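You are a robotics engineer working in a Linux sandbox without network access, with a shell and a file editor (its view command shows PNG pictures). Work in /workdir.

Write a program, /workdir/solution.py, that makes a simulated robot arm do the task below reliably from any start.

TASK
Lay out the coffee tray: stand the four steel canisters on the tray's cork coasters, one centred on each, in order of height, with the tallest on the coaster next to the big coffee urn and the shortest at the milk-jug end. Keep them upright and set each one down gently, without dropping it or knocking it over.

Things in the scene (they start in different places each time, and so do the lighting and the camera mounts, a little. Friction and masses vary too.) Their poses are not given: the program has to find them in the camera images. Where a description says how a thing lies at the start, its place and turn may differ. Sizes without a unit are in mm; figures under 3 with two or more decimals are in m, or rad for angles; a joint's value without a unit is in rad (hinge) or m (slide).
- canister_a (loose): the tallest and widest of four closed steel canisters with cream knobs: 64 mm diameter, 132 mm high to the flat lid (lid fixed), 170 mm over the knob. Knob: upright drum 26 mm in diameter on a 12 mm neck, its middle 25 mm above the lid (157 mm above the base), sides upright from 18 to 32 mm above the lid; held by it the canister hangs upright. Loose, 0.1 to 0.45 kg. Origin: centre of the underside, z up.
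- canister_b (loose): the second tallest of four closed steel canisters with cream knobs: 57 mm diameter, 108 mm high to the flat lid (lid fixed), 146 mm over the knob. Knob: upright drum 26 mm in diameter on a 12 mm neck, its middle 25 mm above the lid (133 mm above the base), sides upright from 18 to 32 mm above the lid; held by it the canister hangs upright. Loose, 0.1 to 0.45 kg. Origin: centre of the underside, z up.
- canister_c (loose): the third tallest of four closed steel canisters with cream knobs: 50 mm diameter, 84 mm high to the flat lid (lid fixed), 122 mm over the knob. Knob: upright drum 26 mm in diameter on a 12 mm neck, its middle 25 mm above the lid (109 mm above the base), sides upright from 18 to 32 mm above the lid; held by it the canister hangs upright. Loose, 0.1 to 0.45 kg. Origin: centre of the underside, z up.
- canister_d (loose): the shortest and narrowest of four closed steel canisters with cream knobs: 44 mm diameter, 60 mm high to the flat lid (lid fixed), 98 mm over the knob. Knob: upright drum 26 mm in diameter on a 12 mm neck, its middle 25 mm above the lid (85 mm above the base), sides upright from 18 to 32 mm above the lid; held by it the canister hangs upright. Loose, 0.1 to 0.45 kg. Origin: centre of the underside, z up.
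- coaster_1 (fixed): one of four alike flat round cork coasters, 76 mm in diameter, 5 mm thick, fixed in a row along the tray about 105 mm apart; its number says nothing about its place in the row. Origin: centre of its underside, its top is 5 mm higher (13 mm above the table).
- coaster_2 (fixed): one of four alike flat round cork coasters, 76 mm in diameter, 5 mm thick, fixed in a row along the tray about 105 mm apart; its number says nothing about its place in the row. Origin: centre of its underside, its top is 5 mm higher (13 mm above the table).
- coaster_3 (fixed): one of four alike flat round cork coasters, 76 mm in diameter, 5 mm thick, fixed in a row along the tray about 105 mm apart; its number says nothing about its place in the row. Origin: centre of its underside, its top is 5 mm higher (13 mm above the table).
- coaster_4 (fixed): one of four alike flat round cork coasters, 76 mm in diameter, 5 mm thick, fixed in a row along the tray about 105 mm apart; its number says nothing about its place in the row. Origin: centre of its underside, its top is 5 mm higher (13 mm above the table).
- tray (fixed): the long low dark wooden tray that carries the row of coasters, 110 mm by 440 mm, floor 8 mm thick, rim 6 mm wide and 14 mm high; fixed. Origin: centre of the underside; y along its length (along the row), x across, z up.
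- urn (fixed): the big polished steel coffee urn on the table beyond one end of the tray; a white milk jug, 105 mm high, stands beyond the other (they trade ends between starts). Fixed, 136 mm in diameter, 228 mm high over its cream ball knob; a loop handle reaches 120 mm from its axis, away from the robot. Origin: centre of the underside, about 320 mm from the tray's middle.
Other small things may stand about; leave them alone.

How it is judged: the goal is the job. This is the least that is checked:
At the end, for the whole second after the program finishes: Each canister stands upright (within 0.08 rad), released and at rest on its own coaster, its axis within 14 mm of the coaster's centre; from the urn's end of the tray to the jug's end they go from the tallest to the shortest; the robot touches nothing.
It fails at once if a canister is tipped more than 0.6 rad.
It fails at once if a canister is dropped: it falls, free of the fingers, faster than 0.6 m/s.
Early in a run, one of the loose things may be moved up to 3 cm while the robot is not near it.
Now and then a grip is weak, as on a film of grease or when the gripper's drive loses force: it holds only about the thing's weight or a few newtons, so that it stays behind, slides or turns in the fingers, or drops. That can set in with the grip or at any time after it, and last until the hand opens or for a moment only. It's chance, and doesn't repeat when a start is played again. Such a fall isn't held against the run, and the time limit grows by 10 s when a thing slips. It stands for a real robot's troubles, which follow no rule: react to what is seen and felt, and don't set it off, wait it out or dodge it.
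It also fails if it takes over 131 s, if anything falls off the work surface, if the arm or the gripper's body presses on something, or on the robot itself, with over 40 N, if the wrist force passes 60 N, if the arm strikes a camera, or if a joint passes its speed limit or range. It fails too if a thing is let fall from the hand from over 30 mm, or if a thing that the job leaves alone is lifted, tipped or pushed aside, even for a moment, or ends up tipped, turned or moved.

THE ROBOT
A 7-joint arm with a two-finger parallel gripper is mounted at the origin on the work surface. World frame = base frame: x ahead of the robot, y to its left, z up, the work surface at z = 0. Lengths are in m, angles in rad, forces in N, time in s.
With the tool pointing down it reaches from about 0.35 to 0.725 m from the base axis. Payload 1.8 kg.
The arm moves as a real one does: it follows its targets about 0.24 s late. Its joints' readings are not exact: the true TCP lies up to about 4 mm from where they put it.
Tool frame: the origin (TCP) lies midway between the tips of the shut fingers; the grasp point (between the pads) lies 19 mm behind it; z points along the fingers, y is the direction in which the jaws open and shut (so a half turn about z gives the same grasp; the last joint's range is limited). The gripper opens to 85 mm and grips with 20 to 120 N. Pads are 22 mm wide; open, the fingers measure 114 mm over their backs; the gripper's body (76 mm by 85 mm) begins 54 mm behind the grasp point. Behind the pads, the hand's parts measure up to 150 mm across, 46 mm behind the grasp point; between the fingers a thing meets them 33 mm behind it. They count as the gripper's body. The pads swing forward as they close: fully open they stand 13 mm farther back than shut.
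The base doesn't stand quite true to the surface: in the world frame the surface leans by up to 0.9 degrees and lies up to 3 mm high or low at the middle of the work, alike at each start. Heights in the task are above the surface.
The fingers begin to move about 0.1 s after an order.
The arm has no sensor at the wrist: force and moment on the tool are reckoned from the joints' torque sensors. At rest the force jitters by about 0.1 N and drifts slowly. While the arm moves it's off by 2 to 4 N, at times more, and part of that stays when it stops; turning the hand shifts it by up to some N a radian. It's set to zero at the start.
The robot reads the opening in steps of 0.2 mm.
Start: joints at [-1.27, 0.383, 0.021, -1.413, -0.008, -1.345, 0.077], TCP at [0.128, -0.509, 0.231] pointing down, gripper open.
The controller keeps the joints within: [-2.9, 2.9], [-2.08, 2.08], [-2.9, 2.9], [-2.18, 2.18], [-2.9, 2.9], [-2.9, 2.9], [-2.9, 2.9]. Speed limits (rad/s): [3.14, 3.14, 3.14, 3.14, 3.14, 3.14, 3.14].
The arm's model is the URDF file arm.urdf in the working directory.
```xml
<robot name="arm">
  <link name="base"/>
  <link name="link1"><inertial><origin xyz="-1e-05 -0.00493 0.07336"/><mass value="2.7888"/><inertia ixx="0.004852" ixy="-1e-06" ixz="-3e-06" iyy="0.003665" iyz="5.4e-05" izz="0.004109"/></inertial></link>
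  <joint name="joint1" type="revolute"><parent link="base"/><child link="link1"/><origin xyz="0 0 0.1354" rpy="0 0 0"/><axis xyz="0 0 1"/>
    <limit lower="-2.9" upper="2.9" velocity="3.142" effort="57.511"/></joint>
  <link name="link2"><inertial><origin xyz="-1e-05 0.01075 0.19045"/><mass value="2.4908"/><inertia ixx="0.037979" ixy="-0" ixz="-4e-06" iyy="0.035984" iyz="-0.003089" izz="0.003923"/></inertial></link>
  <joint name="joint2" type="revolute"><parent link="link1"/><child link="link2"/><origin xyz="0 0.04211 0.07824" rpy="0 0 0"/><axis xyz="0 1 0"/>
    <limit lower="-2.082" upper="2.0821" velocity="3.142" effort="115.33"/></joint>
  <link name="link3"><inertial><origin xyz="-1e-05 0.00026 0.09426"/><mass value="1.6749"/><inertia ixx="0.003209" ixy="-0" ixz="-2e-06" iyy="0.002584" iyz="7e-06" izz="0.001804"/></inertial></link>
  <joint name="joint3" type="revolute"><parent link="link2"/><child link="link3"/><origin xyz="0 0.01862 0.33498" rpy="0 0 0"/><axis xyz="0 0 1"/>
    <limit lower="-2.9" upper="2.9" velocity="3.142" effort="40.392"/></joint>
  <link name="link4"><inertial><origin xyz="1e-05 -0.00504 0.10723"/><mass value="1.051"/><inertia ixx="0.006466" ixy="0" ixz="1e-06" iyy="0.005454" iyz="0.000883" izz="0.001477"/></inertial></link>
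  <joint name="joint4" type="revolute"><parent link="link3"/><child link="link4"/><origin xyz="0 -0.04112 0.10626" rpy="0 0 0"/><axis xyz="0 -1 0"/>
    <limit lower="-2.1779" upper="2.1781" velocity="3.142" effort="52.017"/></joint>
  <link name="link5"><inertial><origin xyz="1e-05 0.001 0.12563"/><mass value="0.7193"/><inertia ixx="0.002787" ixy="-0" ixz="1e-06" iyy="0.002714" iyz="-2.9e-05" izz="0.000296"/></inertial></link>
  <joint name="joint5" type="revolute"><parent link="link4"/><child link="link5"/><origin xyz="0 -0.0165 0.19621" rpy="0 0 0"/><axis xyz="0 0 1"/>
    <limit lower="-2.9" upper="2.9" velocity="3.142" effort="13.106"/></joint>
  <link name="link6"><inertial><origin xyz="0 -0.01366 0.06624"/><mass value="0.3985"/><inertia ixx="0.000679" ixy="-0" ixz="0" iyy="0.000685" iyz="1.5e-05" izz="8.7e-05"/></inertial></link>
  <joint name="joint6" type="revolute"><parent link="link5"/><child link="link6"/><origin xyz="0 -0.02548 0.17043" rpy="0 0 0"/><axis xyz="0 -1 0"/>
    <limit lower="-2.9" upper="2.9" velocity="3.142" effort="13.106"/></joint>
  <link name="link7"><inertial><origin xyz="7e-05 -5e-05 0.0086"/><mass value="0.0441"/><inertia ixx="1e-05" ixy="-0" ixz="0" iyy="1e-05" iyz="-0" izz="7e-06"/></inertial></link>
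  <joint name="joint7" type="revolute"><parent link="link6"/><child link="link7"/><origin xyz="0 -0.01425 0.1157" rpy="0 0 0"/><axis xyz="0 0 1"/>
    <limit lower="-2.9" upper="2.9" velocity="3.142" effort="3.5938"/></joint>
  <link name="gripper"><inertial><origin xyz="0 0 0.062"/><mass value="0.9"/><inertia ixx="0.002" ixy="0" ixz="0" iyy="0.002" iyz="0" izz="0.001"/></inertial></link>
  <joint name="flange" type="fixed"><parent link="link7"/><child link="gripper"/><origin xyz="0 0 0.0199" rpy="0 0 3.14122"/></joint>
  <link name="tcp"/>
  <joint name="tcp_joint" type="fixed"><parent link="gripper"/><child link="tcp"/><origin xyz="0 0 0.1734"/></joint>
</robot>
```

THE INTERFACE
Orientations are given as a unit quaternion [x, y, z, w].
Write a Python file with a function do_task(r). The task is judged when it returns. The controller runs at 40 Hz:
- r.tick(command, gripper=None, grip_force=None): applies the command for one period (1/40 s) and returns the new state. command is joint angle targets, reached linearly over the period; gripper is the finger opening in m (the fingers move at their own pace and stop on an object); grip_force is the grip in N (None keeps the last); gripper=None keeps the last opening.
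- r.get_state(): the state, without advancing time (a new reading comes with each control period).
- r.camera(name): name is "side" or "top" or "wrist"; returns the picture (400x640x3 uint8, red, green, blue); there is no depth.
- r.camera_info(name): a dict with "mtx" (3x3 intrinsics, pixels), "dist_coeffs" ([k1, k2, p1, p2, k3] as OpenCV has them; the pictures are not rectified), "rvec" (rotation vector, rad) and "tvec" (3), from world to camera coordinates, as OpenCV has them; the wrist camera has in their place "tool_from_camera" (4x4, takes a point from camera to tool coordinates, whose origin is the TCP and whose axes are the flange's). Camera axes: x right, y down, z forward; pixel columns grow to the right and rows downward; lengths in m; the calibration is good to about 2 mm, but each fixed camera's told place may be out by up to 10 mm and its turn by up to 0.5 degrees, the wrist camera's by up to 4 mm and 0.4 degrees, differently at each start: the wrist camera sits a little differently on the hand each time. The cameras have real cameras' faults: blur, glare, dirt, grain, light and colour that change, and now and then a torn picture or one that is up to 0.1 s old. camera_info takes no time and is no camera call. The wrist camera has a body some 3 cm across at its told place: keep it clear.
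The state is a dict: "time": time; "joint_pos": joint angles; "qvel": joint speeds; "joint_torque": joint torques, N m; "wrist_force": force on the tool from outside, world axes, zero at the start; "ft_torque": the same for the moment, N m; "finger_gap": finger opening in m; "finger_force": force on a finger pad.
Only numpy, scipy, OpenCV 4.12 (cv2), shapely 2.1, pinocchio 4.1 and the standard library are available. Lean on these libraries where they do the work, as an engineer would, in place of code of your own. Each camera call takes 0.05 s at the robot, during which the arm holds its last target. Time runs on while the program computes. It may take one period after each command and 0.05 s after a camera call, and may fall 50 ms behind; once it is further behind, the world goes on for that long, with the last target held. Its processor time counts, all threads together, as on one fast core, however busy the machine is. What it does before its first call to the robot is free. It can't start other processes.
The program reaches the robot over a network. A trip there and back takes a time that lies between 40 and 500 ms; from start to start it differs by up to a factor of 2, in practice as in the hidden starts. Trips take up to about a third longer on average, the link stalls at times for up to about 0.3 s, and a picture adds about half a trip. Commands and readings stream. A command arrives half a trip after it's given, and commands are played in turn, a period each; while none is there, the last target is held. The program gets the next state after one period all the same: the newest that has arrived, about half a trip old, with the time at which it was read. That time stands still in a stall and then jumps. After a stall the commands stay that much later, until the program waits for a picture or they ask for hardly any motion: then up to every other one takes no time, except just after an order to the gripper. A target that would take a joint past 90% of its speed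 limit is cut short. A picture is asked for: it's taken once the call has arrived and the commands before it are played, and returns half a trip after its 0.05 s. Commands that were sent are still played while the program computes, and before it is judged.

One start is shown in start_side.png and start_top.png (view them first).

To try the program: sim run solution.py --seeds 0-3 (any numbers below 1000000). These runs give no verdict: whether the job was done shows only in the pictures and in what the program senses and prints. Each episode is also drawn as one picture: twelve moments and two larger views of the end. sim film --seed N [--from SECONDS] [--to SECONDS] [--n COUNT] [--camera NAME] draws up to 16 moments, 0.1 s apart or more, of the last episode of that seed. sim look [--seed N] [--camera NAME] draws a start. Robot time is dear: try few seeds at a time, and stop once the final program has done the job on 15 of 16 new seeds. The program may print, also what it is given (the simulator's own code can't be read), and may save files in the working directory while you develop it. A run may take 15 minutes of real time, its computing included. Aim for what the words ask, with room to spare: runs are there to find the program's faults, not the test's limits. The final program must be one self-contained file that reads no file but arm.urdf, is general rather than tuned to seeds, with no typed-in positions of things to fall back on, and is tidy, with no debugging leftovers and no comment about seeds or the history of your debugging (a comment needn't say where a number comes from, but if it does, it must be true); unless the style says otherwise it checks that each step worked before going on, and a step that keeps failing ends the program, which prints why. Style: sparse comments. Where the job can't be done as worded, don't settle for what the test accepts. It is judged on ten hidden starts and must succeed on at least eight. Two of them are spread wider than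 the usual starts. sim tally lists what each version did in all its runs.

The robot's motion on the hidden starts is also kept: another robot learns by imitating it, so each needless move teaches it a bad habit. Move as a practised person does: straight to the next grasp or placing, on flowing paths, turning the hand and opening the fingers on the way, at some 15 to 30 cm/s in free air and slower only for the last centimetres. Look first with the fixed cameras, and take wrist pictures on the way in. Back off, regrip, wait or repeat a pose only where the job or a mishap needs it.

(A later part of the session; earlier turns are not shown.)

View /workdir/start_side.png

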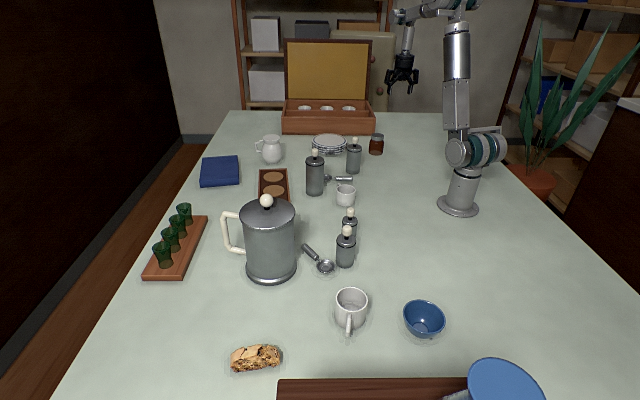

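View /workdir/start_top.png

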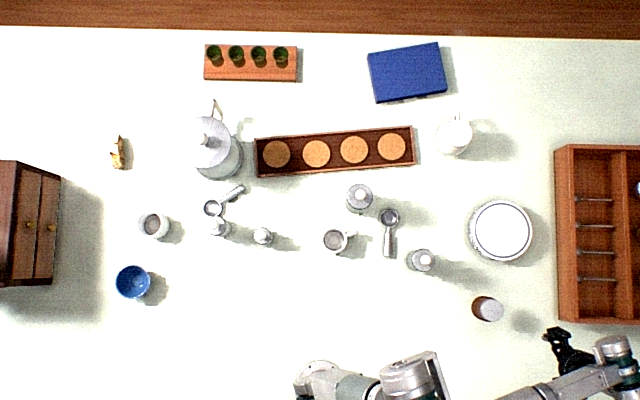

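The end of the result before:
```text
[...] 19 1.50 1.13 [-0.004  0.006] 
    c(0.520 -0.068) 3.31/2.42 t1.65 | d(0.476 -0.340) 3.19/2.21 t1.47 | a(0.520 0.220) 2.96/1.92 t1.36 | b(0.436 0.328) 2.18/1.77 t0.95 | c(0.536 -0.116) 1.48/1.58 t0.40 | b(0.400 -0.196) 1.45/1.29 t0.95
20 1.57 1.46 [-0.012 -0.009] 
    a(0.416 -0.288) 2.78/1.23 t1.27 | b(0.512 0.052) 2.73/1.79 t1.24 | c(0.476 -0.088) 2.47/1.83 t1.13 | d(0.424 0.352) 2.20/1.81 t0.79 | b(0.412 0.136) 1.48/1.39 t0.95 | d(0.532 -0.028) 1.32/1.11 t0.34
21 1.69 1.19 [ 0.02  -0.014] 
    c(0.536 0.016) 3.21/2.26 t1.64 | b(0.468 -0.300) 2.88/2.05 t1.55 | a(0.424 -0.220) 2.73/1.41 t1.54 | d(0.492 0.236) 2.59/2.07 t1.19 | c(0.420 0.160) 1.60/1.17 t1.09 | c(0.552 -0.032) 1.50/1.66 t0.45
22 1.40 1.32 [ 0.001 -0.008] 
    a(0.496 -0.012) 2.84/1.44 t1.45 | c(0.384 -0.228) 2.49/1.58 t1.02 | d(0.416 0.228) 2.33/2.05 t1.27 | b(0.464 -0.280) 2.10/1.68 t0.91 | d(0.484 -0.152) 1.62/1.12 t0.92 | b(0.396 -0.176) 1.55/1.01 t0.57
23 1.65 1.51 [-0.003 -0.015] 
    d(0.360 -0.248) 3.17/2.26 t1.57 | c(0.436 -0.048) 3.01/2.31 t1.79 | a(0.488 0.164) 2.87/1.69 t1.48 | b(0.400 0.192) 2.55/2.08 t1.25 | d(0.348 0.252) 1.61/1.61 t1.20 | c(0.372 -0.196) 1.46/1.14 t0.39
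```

```bash
cd /workdir; cat > arm.py <<'E'
import pinocchio as pin

DT = 1 / 40


def down(yaw):
    c, s = np.cos(yaw), np.sin(yaw)
    return np.array([[c, s, 0], [s, -c, 0], [0, 0, -1]])


class Arm:
    def __init__(self, r):
        self.model = pin.buildModelFromUrdf("arm.urdf")
        self.data = self.model.createData()
        self.tcp = self.model.getFrameId("tcp")
        self.r = r
        self.state = r.get_state()
        self.q = np.array(self.state["joint_pos"])
        T = self.fk(self.q)
        self.goal = np.r_[T[:3, 3], np.arctan2(T[1, 0], T[0, 0])]
        self.log=[]

    def fk(self, q):
        pin.framesForwardKinematics(self.model, self.data, q)
        return self.data.oMf[self.tcp].homogeneous.copy()

    def ik(self, pose, q):
        for _ in range(3):
            T = self.fk(q)
            error = np.r_[pose[:3] - T[:3, 3], pin.log3(down(pose[3]) @ T[:3, :3].T)]
            J = pin.computeFrameJacobian(self.model, self.data, q, self.tcp, pin.LOCAL_WORLD_ALIGNED)
            free = [0, 1, 3, 4, 5, 6]
            J = J[:, free]
            q = q.copy()
            q[free] += np.linalg.solve(J.T @ J + 1e-5 * np.eye(6), J.T @ error)
        return q

    def tick(self, pose=None, **grip):
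        if pose is not None:
            self.goal, self.q = np.array(pose), self.ik(pose, self.q)
        self.state = self.r.tick(self.q, **grip)
        self.log.append((self.goal,self.q,self.state))
E
cat > fixed.py <<'E'
W={'top':np.float32([1,.8,.5,.3,1,-1,-1]),'side':np.float32([1.2,.3,.5,.5,1,-1,-1])}
def survey(V):
  T={c:find_tray(V[c]) for c in W}
  off=np.zeros(2)
  if T['top'][0]>1:
    D=[a[0]-b[0] for a in T['top'][3] for b in T['side'][3] if b[1]>.7 and np.linalg.norm(a[0]-b[0])<.045]
    if D: off=np.mean(D,0)
    s,ce,al,co=T['top']
  else: s,ce,al,co=T['side']
  rel=GRID[...,:2]-ce; free=(rel@[al[1],-al[0]]<-.05)&(np.hypot(GRID[...,0],GRID[...,1])<.76)&(np.hypot(GRID[...,0],GRID[...,1])>.32)
  S={c:np.array([score_map(lambda p:canister_cues(V[c],p,z)@W[c],free) for z in SIZES.values()]) for c in W}
  J=np.array([np.maximum(spread(S['top'][k],.004,.004),0)+np.maximum(spread(shifted(S['side'][k],off),.012,.02),0) for k in range(4)])
  C=[]
  for k in range(4):
    M=J[k].copy();c=[]
    for n in range(5):
      c.append(peak(M));M*=~near(c[-1][0],.03)
    C.append(c)
  best=max((p for p in itertools.product(*C) if all(np.linalg.norm(a[0]-b[0])>.055 for a,b in itertools.combinations(p,2))),key=lambda p:sum(x[1] for x in p))
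  return best,ce,al,co
E
cat > e1.py <<'E'
import pickle,time,os
def do_task(r):
    a=Arm(r); rec={'pics':[]}
    V={}
    for c in W:
        I=r.camera_info(c);im=r.camera(c);V[c]=View(im,I,fixed_pose(I),1.0);rec[c]=[im];rec[c+'_info']=I
    rec['wrist_info']=r.camera_info('wrist')
    best,ce,al,co=survey(V);print(best,ce,a.goal);rec['best']=best
    def line(p,T,end=1):
        s=a.goal.copy();n=int(T*40)
        for i in range(1,n+1):
            u=i/n;a.tick(s+(p-s)*(u**3*(10-15*u+6*u*u) if end else u))
    def pic(tag):
        s0=r.get_state();im=r.camera('wrist');s1=r.get_state();rec['pics'].append((tag,im,s0,s1,a.goal.copy()))
    def wait(n):
        for _ in range(n):a.tick()
    order=sorted(range(4),key=lambda k:best[k][0][1])
    for n,k in enumerate(order):
        xy=best[k][0];h=list(SIZES.values())[k][1]
        p=np.r_[xy,.29,np.arctan2(xy[1],xy[0])]
        line(p,.6+np.linalg.norm(p[:3]-a.goal[:3])/.25);wait(16);pic(('high',k))
        p[2]=.205;line(p,.8,0);pic(('moving',k));wait(20);pic(('low',k))
        if n==1:
            line(np.r_[ce[0]-.09,ce[1],.29,0],1.6);wait(16);pic(('tray',0))
    rec['top'].append(r.camera('top'))
    rec['log']=a.log
    f=f"data/e{time.time_ns()}_{os.getpid()}.pkl";pickle.dump(rec,open(f,"wb"));print(f)
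E
cat > ren.py <<'E'
import re,os,sys
t=open(sys.argv[1]).read()
for blk in re.split(r'(?m)^(?=seed \d+:)',t):
    s=re.match(r'seed (\d+):',blk);f=re.search(r'data/\S+pkl',blk)
    if s and f: os.rename(f[0],f'data/{sys.argv[2]}{s[1]}.pkl')
E
cat vis.py arm.py fixed.py e1.py > x.py; sim run x.py --seeds 8-11 | tee log; python ren.py log e
python - <<'E'
import pickle,cv2,numpy as np
rows=[]
for i in range(8,12):
    d=pickle.load(open(f'data/e{i}.pkl','rb'))
    P=d['pics'];rows.append(np.hstack([P[j][1] for j in(0,5,6)])[:,:,::-1])
    print(d['top'][0].mean(),d['top'][1].mean())
cv2.imwrite('pics/a.png',np.vstack(rows))
E
```

View /workdir/pics/a.png

```text
seed 8: ran (20.27 s, 1.09 s of it while the program computed)
  peaks (forces smoothed over 0.04 s; joint_speed as a share of its limit): {'wrist_N': 2.4, 'joint_speed': 0.22}
  printed:
    ((array([0.50800002, 0.048     ]), 1.8440241813659668), (array([ 0.34 , -0.292]), 1.4578289985656738), (array([ 0.44, -0.02]), 2.0332775115966797), (array([0.37599999, 0.368     ]), 1.6796495914459229)) [0.644 0.008] [ 0.13096198 -0.50874331  0.23077065 -1.32145402]
    data/e1799221482116999429_7373.pkl
seed 9: ran (20.48 s, 1.14 s of it while the program computed)
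  peaks (forces smoothed over 0.04 s; joint_speed as a share of its limit): {'wrist_N': 1.31, 'joint_speed': 0.23}
  printed:
    ((array([ 0.54000002, -0.016     ]), 2.2836318016052246), (array([ 0.46399999, -0.22400001]), 2.4770219326019287), (array([0.48800001, 0.132     ]), 1.921630620956421), (array([0.368     , 0.27599999]), 1.7026007175445557)) [ 0.676 -0.008] [ 0.13098212 -0.50874407  0.23078072 -1.32138884]
    data/e1799221482166158456_7372.pkl
seed 10: ran (19.91 s, 1.06 s of it while the program computed)
  peaks (forces smoothed over 0.04 s; joint_speed as a share of its limit): {'wrist_N': 1.32, 'joint_speed': 0.23}
  printed:
    ((array([ 0.46799999, -0.104     ]), 2.7486467361450195), (array([0.40000001, 0.204     ]), 2.5737648010253906), (array([0.49200001, 0.176     ]), 2.8735692501068115), (array([ 0.36000001, -0.22      ]), 3.235476016998291)) [ 0.616 -0.048] [ 0.13096811 -0.50873488  0.23075981 -1.32141388]
    data/e1799221481563994702_7375.pkl
seed 11: ran (20.57 s, 1.02 s of it while the program computed)
  peaks (forces smoothed over 0.04 s; joint_speed as a share of its limit): {'wrist_N': 1.2, 'joint_speed': 0.25}
  printed:
    ((array([0.352     , 0.25600001]), 1.4074347019195557), (array([ 0.41600001, -0.192     ]), 2.1721768379211426), (array([0.34      , 0.19599999]), 1.520066261291504), (array([ 0.41600001, -0.052     ]), 2.523214817047119)) [ 0.584 -0.088] [ 0.13096526 -0.50872687  0.23075503 -1.3214235 ]
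    data/e1799221481407003481_7374.pkl
seed 8 drawn, picture: /workdir/pics/film_30_8.png
seed 9 drawn, picture: /workdir/pics/film_30_9.png
seed 10 drawn, picture: /workdir/pics/film_30_10.png
seed 11 drawn, picture: /workdir/pics/film_30_11.png
4 run
0.7285638020833334 1.234703125
200.05811458333332 204.01486848958334
169.50450520833334 173.96608723958335
218.91404427083333 221.52761067708335
```

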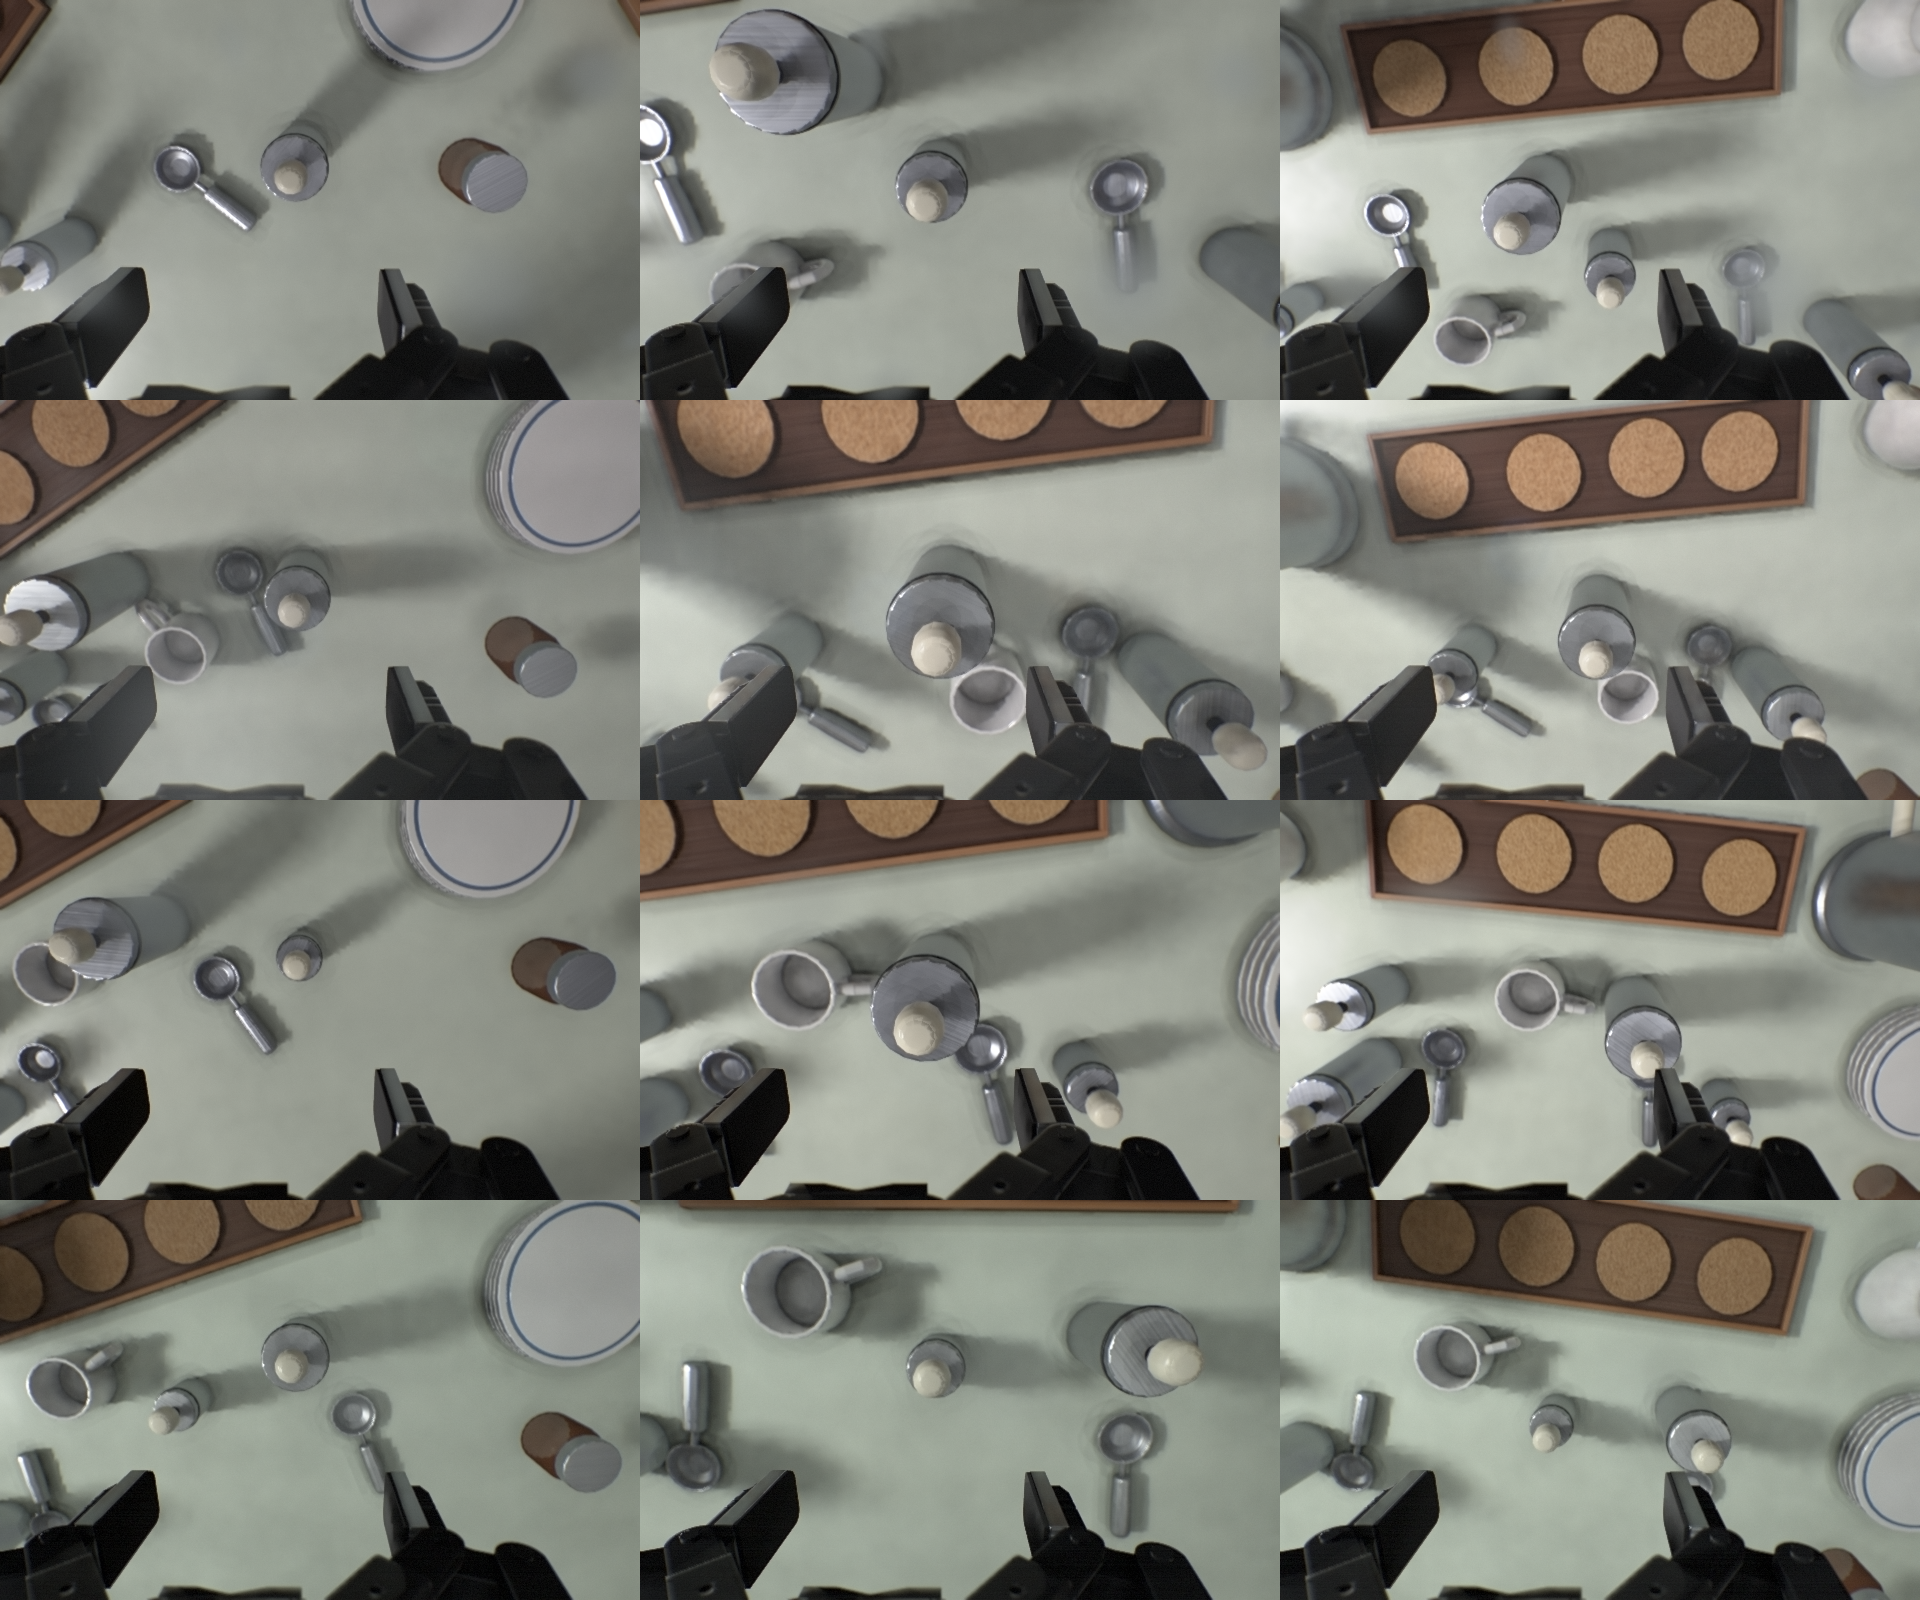

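```bash
cd /workdir; cat > t4.py <<'E'
exec(open('vis.py').read());exec(open('arm.py').read())
import pickle
np.set_printoptions(precision=4,suppress=True,linewidth=170)
class R:
    def get_state(s):return {'joint_pos':np.array([-1.27, 0.383, 0.021, -1.413, -0.008, -1.345, 0.077])}
a=Arm(R())
if __name__=='__main__':
  d=pickle.load(open('data/e9.pkl','rb'))
  for i,(g,q,s) in enumerate(d['log'][:170]):
    if i%3==0 or i>85:print(i,round(s['time'],3),g[:3],a.fk(s['joint_pos'])[:3,3],s['wrist_force'].round(1))
  for i in range(8,12):
    d=pickle.load(open(f'data/e{i}.pkl','rb'))
    for t,im,s0,s1,g in d['pics'][:7]:print(i,t,round(s1['time']-s0['time'],3),a.fk(s0['joint_pos'])[:3,3]-g[:3],a.fk(s1['joint_pos'])[:3,3]-g[:3])
  z=lambda im,x,y,w,h,k:cv2.resize(im[y:y+h,x:x+w,::-1],None,fx=k,fy=k,interpolation=cv2.INTER_CUBIC)
  rows=[]
  for i in range(8,12):
    d=pickle.load(open(f'data/e{i}.pkl','rb'));rows.append(np.hstack([z(p[1],210,110,180,180,2) for p in d['pics'] if p[0][0]=='low']))
  cv2.imwrite('pics/a.png',np.vstack(rows))
E
python t4.py
```

View /workdir/pics/a.png

```text
0 1.425 [ 0.131  -0.5087  0.2308] [ 0.1308 -0.5088  0.2308] [-0.6 -0.4 -0.2]
3 1.508 [ 0.1312 -0.5085  0.2308] [ 0.1307 -0.5088  0.2308] [-0.7 -0.5 -0.1]
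6 1.575 [ 0.1322 -0.5077  0.231 ] [ 0.1308 -0.5088  0.2308] [-0.5 -0.6 -0.2]
9 1.658 [ 0.1344 -0.5058  0.2314] [ 0.1304 -0.5089  0.2309] [-0.7 -0.4 -0.5]
12 1.725 [ 0.1381 -0.5027  0.232 ] [ 0.1303 -0.5091  0.231 ] [-1.  -0.4 -0.6]
15 1.808 [ 0.1435 -0.498   0.233 ] [ 0.1315 -0.5087  0.2315] [-1.1 -0.7 -1. ]
18 1.883 [ 0.1508 -0.4918  0.2343] [ 0.133  -0.5084  0.2326] [-1.7 -0.6 -1.8]
21 1.958 [ 0.1601 -0.4839  0.236 ] [ 0.1359 -0.5072  0.2336] [-2.  -1.8 -0.7]
24 2.033 [ 0.1713 -0.4743  0.2379] [ 0.14   -0.5031  0.2338] [-2.  -1.5 -1.8]
27 2.108 [ 0.1844 -0.4631  0.2403] [ 0.1455 -0.4978  0.2344] [-2. -2. -2.]
30 2.183 [ 0.1991 -0.4505  0.2429] [ 0.1528 -0.4913  0.2354] [-1.1 -2.3 -1.9]
33 2.258 [ 0.2154 -0.4365  0.2458] [ 0.162  -0.4834  0.2368] [-1.1 -1.2 -1.5]
36 2.333 [ 0.233  -0.4215  0.2489] [ 0.1731 -0.4742  0.2388] [-2.4  0.2 -2.2]
39 2.408 [ 0.2517 -0.4055  0.2522] [ 0.1861 -0.4638  0.2412] [-2.9  1.  -1.5]
42 2.483 [ 0.271  -0.389   0.2557] [ 0.2007 -0.4519  0.2438] [-2.4  0.5 -2.4]
45 2.558 [ 0.2909 -0.3721  0.2592] [ 0.2167 -0.4385  0.2467] [-2.3 -0.8 -2.3]
48 2.633 [ 0.3108 -0.355   0.2627] [ 0.2341 -0.4241  0.2498] [-1.4 -0.2 -1.5]
51 2.708 [ 0.3305 -0.3382  0.2663] [ 0.2524 -0.4087  0.253 ] [-1.3  0.  -0.6]
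54 2.783 [ 0.3496 -0.3218  0.2697] [ 0.2715 -0.3926  0.2564] [-2.1 -0.1 -1.9]
57 2.858 [ 0.3679 -0.3061  0.2729] [ 0.2906 -0.3755  0.2591] [-0.2  0.9 -1.2]
60 2.883 [ 0.3851 -0.2914  0.276 ] [ 0.2967 -0.3695  0.2597] [ 0.1  1.3 -1. ]
63 3.0 [ 0.401  -0.2779  0.2788] [ 0.3254 -0.3421  0.2637] [-0.3  0.1 -1.9]
66 3.067 [ 0.4152 -0.2657  0.2813] [ 0.3422 -0.3279  0.2673] [-1.6 -0.4 -1.6]
69 3.158 [ 0.4276 -0.2551  0.2835] [ 0.3615 -0.3099  0.2718] [-0.   1.4 -2.7]
72 3.233 [ 0.4382 -0.2461  0.2854] [ 0.3748 -0.2981  0.275 ] [-0.6  2.  -1.8]
75 3.308 [ 0.4468 -0.2387  0.2869] [ 0.3885 -0.2867  0.2777] [-2.9 -0.3 -4.2]
78 3.383 [ 0.4535 -0.233   0.2881] [ 0.4034 -0.2732  0.2801] [-1.3 -0.7 -2.8]
81 3.45 [ 0.4583 -0.2288  0.289 ] [ 0.4155 -0.2623  0.2822] [-0.7 -0.2 -2.6]
84 3.533 [ 0.4615 -0.2262  0.2896] [ 0.4301 -0.2487  0.2843] [ 1.   2.3 -1.1]
86 3.583 [ 0.4628 -0.225   0.2898] [ 0.4361 -0.2447  0.2857] [-0.   0.9 -1.2]
87 3.608 [ 0.4632 -0.2247  0.2899] [ 0.4388 -0.2425  0.2863] [-1.1  1.1 -0.6]
88 3.633 [ 0.4635 -0.2244  0.2899] [ 0.4416 -0.2399  0.2868] [-0.2  1.7 -0.7]
89 3.658 [ 0.4638 -0.2242  0.29  ] [ 0.4445 -0.2372  0.2873] [-0.7  1.8 -1.1]
90 3.683 [ 0.4639 -0.2241  0.29  ] [ 0.4473 -0.2346  0.2876] [-1.3  1.4 -1.5]
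91 3.708 [ 0.464 -0.224  0.29 ] [ 0.4498 -0.2323  0.2878] [-1.1  1.  -1.4]
92 3.733 [ 0.464 -0.224  0.29 ] [ 0.4517 -0.2309  0.2881] [-0.8  0.8 -1.7]
93 3.758 [ 0.464 -0.224  0.29 ] [ 0.4533 -0.2302  0.2885] [-1.   0.6 -1.7]
94 3.783 [ 0.464 -0.224  0.29 ] [ 0.4546 -0.2297  0.2888] [-0.9  0.1 -2.2]
95 3.808 [ 0.464 -0.224  0.29 ] [ 0.4559 -0.2292  0.289 ] [-0.9  0.  -2.7]
96 3.833 [ 0.464 -0.224  0.29 ] [ 0.4572 -0.2283  0.2892] [-0.6 -0.7 -2.6]
97 3.858 [ 0.464 -0.224  0.29 ] [ 0.4585 -0.2272  0.2893] [-0.4 -0.5 -2.3]
98 3.883 [ 0.464 -0.224  0.29 ] [ 0.4596 -0.226   0.2893] [-0.1 -0.1 -2.4]
99 3.908 [ 0.464 -0.224  0.29 ] [ 0.4606 -0.2252  0.2894] [-0.2 -0.3 -2.3]
100 3.917 [ 0.464 -0.224  0.29 ] [ 0.4608 -0.225   0.2894] [-0.1 -0.2 -2.4]
101 3.958 [ 0.464 -0.224  0.29 ] [ 0.4617 -0.2247  0.2895] [-0.4  0.2 -2. ]
102 3.983 [ 0.464 -0.224  0.29 ] [ 0.462  -0.2248  0.2896] [-0.6  0.2 -2.3]
103 3.992 [ 0.464 -0.224  0.29 ] [ 0.4621 -0.2249  0.2897] [-0.5  0.5 -2.2]
104 4.033 [ 0.464 -0.224  0.29 ] [ 0.4626 -0.2247  0.2898] [-0.6  1.  -2. ]
105 4.058 [ 0.464 -0.224  0.29 ] [ 0.4629 -0.2245  0.2898] [-0.5  1.4 -2. ]
106 4.083 [ 0.464 -0.224  0.29 ] [ 0.4631 -0.2244  0.2898] [-0.2  1.5 -2.3]
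107 4.108 [ 0.464 -0.224  0.29 ] [ 0.4633 -0.2243  0.2898] [-0.2  1.4 -2.7]
108 4.133 [ 0.464 -0.224  0.29 ] [ 0.4634 -0.2243  0.2898] [-0.3  1.3 -2.7]
109 4.15 [ 0.464 -0.224  0.29 ] [ 0.4634 -0.2243  0.2899] [-0.3  1.4 -2.7]
110 4.342 [ 0.464  -0.224   0.2873] [ 0.4637 -0.2243  0.29  ] [-0.6  1.4 -2.5]
111 4.367 [ 0.464  -0.224   0.2847] [ 0.4638 -0.2243  0.29  ] [-0.6  1.5 -2.5]
112 4.383 [ 0.464 -0.224  0.282] [ 0.4638 -0.2243  0.29  ] [-0.7  1.5 -2.4]
113 4.408 [ 0.464  -0.224   0.2794] [ 0.4638 -0.2243  0.29  ] [-0.8  1.6 -2.4]
114 4.442 [ 0.464  -0.224   0.2767] [ 0.4638 -0.2243  0.29  ] [-0.7  1.5 -2.5]
115 4.458 [ 0.464  -0.224   0.2741] [ 0.4638 -0.2243  0.29  ] [-0.7  1.5 -2.4]
116 4.492 [ 0.464  -0.224   0.2714] [ 0.4638 -0.2243  0.29  ] [-0.7  1.5 -2.4]
117 4.517 [ 0.464  -0.224   0.2687] [ 0.4639 -0.2243  0.2899] [-0.9  1.6 -2.3]
118 4.542 [ 0.464  -0.224   0.2661] [ 0.464  -0.2243  0.2898] [-0.8  1.6 -2. ]
119 4.567 [ 0.464  -0.224   0.2634] [ 0.4642 -0.2245  0.2895] [-0.7  1.6 -1.1]
120 4.592 [ 0.464  -0.224   0.2608] [ 0.4645 -0.2248  0.2886] [-0.8  1.7 -0.3]
121 4.608 [ 0.464  -0.224   0.2581] [ 0.4647 -0.2249  0.2877] [-0.4  1.3 -0.3]
122 4.633 [ 0.464  -0.224   0.2555] [ 0.4648 -0.2249  0.286 ] [-0.2  1.  -0.3]
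123 4.658 [ 0.464  -0.224   0.2528] [ 0.4649 -0.2248  0.284 ] [-0.6  1.1 -0.4]
124 4.692 [ 0.464  -0.224   0.2502] [ 0.4648 -0.2246  0.281 ] [-0.1  0.3 -0.6]
125 4.717 [ 0.464  -0.224   0.2475] [ 0.4648 -0.2246  0.2787] [ 0.5  0.2 -0.5]
126 4.733 [ 0.464  -0.224   0.2448] [ 0.4647 -0.2246  0.2771] [ 0.2  0.3 -0.3]
127 4.758 [ 0.464  -0.224   0.2422] [ 0.4646 -0.2246  0.2747] [ 0.3  0.1 -0. ]
128 4.792 [ 0.464  -0.224   0.2395] [ 0.4645 -0.2246  0.2713] [-0.8  1.3  0.4]
129 4.817 [ 0.464  -0.224   0.2369] [ 0.4645 -0.2245  0.2687] [-0.6  1.6 -0.4]
130 4.842 [ 0.464  -0.224   0.2342] [ 0.4645 -0.2244  0.2662] [-0.3  1.9 -0.5]
131 4.867 [ 0.464  -0.224   0.2316] [ 0.4644 -0.2243  0.2635] [0.1 1.6 0.1]
132 4.883 [ 0.464  -0.224   0.2289] [ 0.4644 -0.2243  0.2618] [0.  1.6 0.6]
133 4.908 [ 0.464  -0.224   0.2262] [ 0.4644 -0.2243  0.2591] [0.2 2.2 1. ]
134 4.925 [ 0.464  -0.224   0.2236] [ 0.4644 -0.2243  0.2574] [-0.5  1.7  0.9]
135 4.958 [ 0.464  -0.224   0.2209] [ 0.4643 -0.2243  0.2539] [-1.   1.6  0.7]
136 4.992 [ 0.464  -0.224   0.2183] [ 0.4643 -0.2243  0.2503] [-0.9  1.4  0.5]
137 5.017 [ 0.464  -0.224   0.2156] [ 0.4643 -0.2242  0.2477] [-1.1  1.4  0.9]
138 5.042 [ 0.464 -0.224  0.213] [ 0.4643 -0.2241  0.245 ] [-1.3  1.3  0.2]
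139 5.067 [ 0.464  -0.224   0.2103] [ 0.4643 -0.2241  0.2424] [-1.5  1.8 -0.2]
140 5.092 [ 0.464  -0.224   0.2077] [ 0.4643 -0.2241  0.2397] [-0.8  2.   0.4]
141 5.117 [ 0.464 -0.224  0.205] [ 0.4643 -0.2241  0.2371] [-1.   1.9  0.1]
142 5.3 [ 0.464 -0.224  0.205] [ 0.4642 -0.2239  0.2178] [-1.4  1.2 -0.4]
143 5.317 [ 0.464 -0.224  0.205] [ 0.4642 -0.2238  0.2163] [-1.2  1.1 -0.7]
144 5.35 [ 0.464 -0.224  0.205] [ 0.4641 -0.2237  0.2138] [-1.2  1.3 -0.8]
145 5.375 [ 0.464 -0.224  0.205] [ 0.4641 -0.2237  0.2122] [-0.8  1.1 -0.8]
146 5.4 [ 0.464 -0.224  0.205] [ 0.4641 -0.2238  0.2109] [-0.3  1.1 -1. ]
147 5.425 [ 0.464 -0.224  0.205] [ 0.4641 -0.2238  0.2099] [-0.3  1.2 -0.8]
148 5.45 [ 0.464 -0.224  0.205] [ 0.4641 -0.2238  0.209 ] [-0.5  1.1 -0.5]
149 5.475 [ 0.464 -0.224  0.205] [ 0.4641 -0.2238  0.2083] [-0.5  0.6 -0.9]
150 5.5 [ 0.464 -0.224  0.205] [ 0.4641 -0.2238  0.2077] [-0.7  0.6 -0.9]
151 5.525 [ 0.464 -0.224  0.205] [ 0.4641 -0.2238  0.2072] [-0.7  0.4 -0.9]
152 5.55 [ 0.464 -0.224  0.205] [ 0.4641 -0.2238  0.2068] [-0.6  0.5 -0.8]
153 5.575 [ 0.464 -0.224  0.205] [ 0.4641 -0.2239  0.2065] [-0.7  0.9 -0.6]
154 5.592 [ 0.464 -0.224  0.205] [ 0.4641 -0.2239  0.2063] [-0.8  0.8 -0.6]
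155 5.625 [ 0.464 -0.224  0.205] [ 0.4641 -0.224   0.206 ] [-1.1  0.9 -0.3]
156 5.65 [ 0.464 -0.224  0.205] [ 0.4641 -0.224   0.2059] [-0.9  0.8 -0.3]
157 5.667 [ 0.464 -0.224  0.205] [ 0.4641 -0.224   0.2058] [-0.7  0.9 -0.4]
158 5.7 [ 0.464 -0.224  0.205] [ 0.4641 -0.2239  0.2056] [-0.7  1.  -0.6]
159 5.717 [ 0.464 -0.224  0.205] [ 0.4641 -0.2239  0.2055] [-0.5  0.9 -0.6]
160 5.75 [ 0.464 -0.224  0.205] [ 0.4641 -0.2239  0.2054] [-0.5  0.9 -0.5]
161 5.775 [ 0.464 -0.224  0.205] [ 0.4641 -0.224   0.2054] [-0.5  0.8 -0.6]
162 5.967 [ 0.464 -0.224  0.205] [ 0.464  -0.224   0.2051] [-0.8  0.9 -0.9]
163 5.975 [ 0.464  -0.2239  0.205 ] [ 0.464  -0.224   0.2051] [-0.8  0.9 -0.8]
164 6.008 [ 0.4641 -0.2238  0.2051] [ 0.464  -0.224   0.2051] [-0.8  0.9 -0.8]
165 6.042 [ 0.4642 -0.2235  0.2052] [ 0.4641 -0.224   0.2051] [-0.8  0.9 -0.7]
166 6.058 [ 0.4644 -0.223   0.2054] [ 0.4641 -0.2239  0.205 ] [-0.9  0.9 -0.8]
167 6.092 [ 0.4646 -0.2223  0.2057] [ 0.4641 -0.2239  0.205 ] [-0.7  0.9 -0.6]
168 6.117 [ 0.465  -0.2214  0.2061] [ 0.4641 -0.2239  0.205 ] [-0.9  0.9 -0.8]
169 6.142 [ 0.4654 -0.2202  0.2066] [ 0.464 -0.224  0.205] [-0.8  0.9 -0.7]
8 ('high', 1) 0.15 [-0.0029 -0.0021 -0.0015] [-0.001  -0.0006 -0.0005]
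8 ('moving', 1) 0.158 [ 0.0004 -0.      0.0313] [0.0004 0.0002 0.0144]
8 ('low', 1) 0.15 [0.0001 0.     0.0003] [0.0001 0.0001 0.0001]
8 ('high', 2) 0.15 [-0.0005 -0.0007 -0.0004] [-0.0002 -0.0006 -0.0001]
8 ('moving', 2) 0.142 [ 0.0003 -0.0001  0.0311] [0.0002 0.     0.0161]
8 ('low', 2) 0.158 [ 0.0001 -0.      0.0004] [0.0001 0.     0.0001]
8 ('tray', 0) 0.2 [-0.0002  0.0001 -0.0004] [ 0.      0.0002 -0.0001]
9 ('high', 1) 0.167 [-0.0006 -0.0003 -0.0001] [-0.0003 -0.0004 -0.    ]
9 ('moving', 1) 0.158 [ 0.0003 -0.0001  0.0321] [0.0002 0.0001 0.0152]
9 ('low', 1) 0.167 [0.0001 0.     0.0004] [0.0001 0.0001 0.0001]
9 ('high', 0) 0.167 [-0.0004 -0.0012 -0.0003] [-0.0001 -0.0006 -0.0001]
9 ('moving', 0) 0.167 [0.0003 0.0003 0.0338] [0.0002 0.0004 0.0161]
9 ('low', 0) 0.158 [0.0001 0.0003 0.0004] [0.     0.0003 0.0001]
9 ('tray', 0) 0.175 [-0.0002  0.0001 -0.0003] [-0.      0.0002 -0.0001]
10 ('high', 3) 0.133 [-0.0004  0.      0.0003] [-0.0001  0.0001  0.0001]
10 ('moving', 3) 0.367 [ 0.0003 -0.0002  0.0311] [ 0.     -0.      0.0029]
10 ('low', 3) 0.267 [-0.0001 -0.0002  0.0001] [-0.0001 -0.0001  0.    ]
10 ('high', 0) 0.125 [-0.0002  0.     -0.0006] [-0.0001 -0.0001 -0.0002]
10 ('moving', 0) 0.142 [0.0003 0.0001 0.032 ] [0.0003 0.0001 0.017 ]
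10 ('low', 0) 0.142 [ 0.     -0.0002  0.0004] [-0.     -0.0003  0.0002]
10 ('tray', 0) 0.433 [-0.0003  0.0001 -0.0007] [-0.     -0.0002 -0.    ]
11 ('high', 1) 0.217 [-0.0004 -0.0001 -0.0001] [ 0.      0.0001 -0.0001]
11 ('moving', 1) 0.208 [ 0.0003 -0.      0.0356] [0.0002 0.0002 0.0136]
11 ('low', 1) 0.175 [ 0.     -0.0001  0.0003] [-0.     -0.0001  0.0001]
11 ('high', 3) 0.192 [-0.0002 -0.0005 -0.0011] [-0.      0.     -0.0004]
11 ('moving', 3) 0.192 [ 0.0002 -0.0001  0.0358] [0.0002 0.     0.0153]
11 ('low', 3) 0.192 [ 0.     -0.0001  0.0003] [ 0.     -0.0001  0.0001]
11 ('tray', 0) 0.175 [-0.0001  0.0002 -0.0004] [-0.      0.     -0.0001]
```

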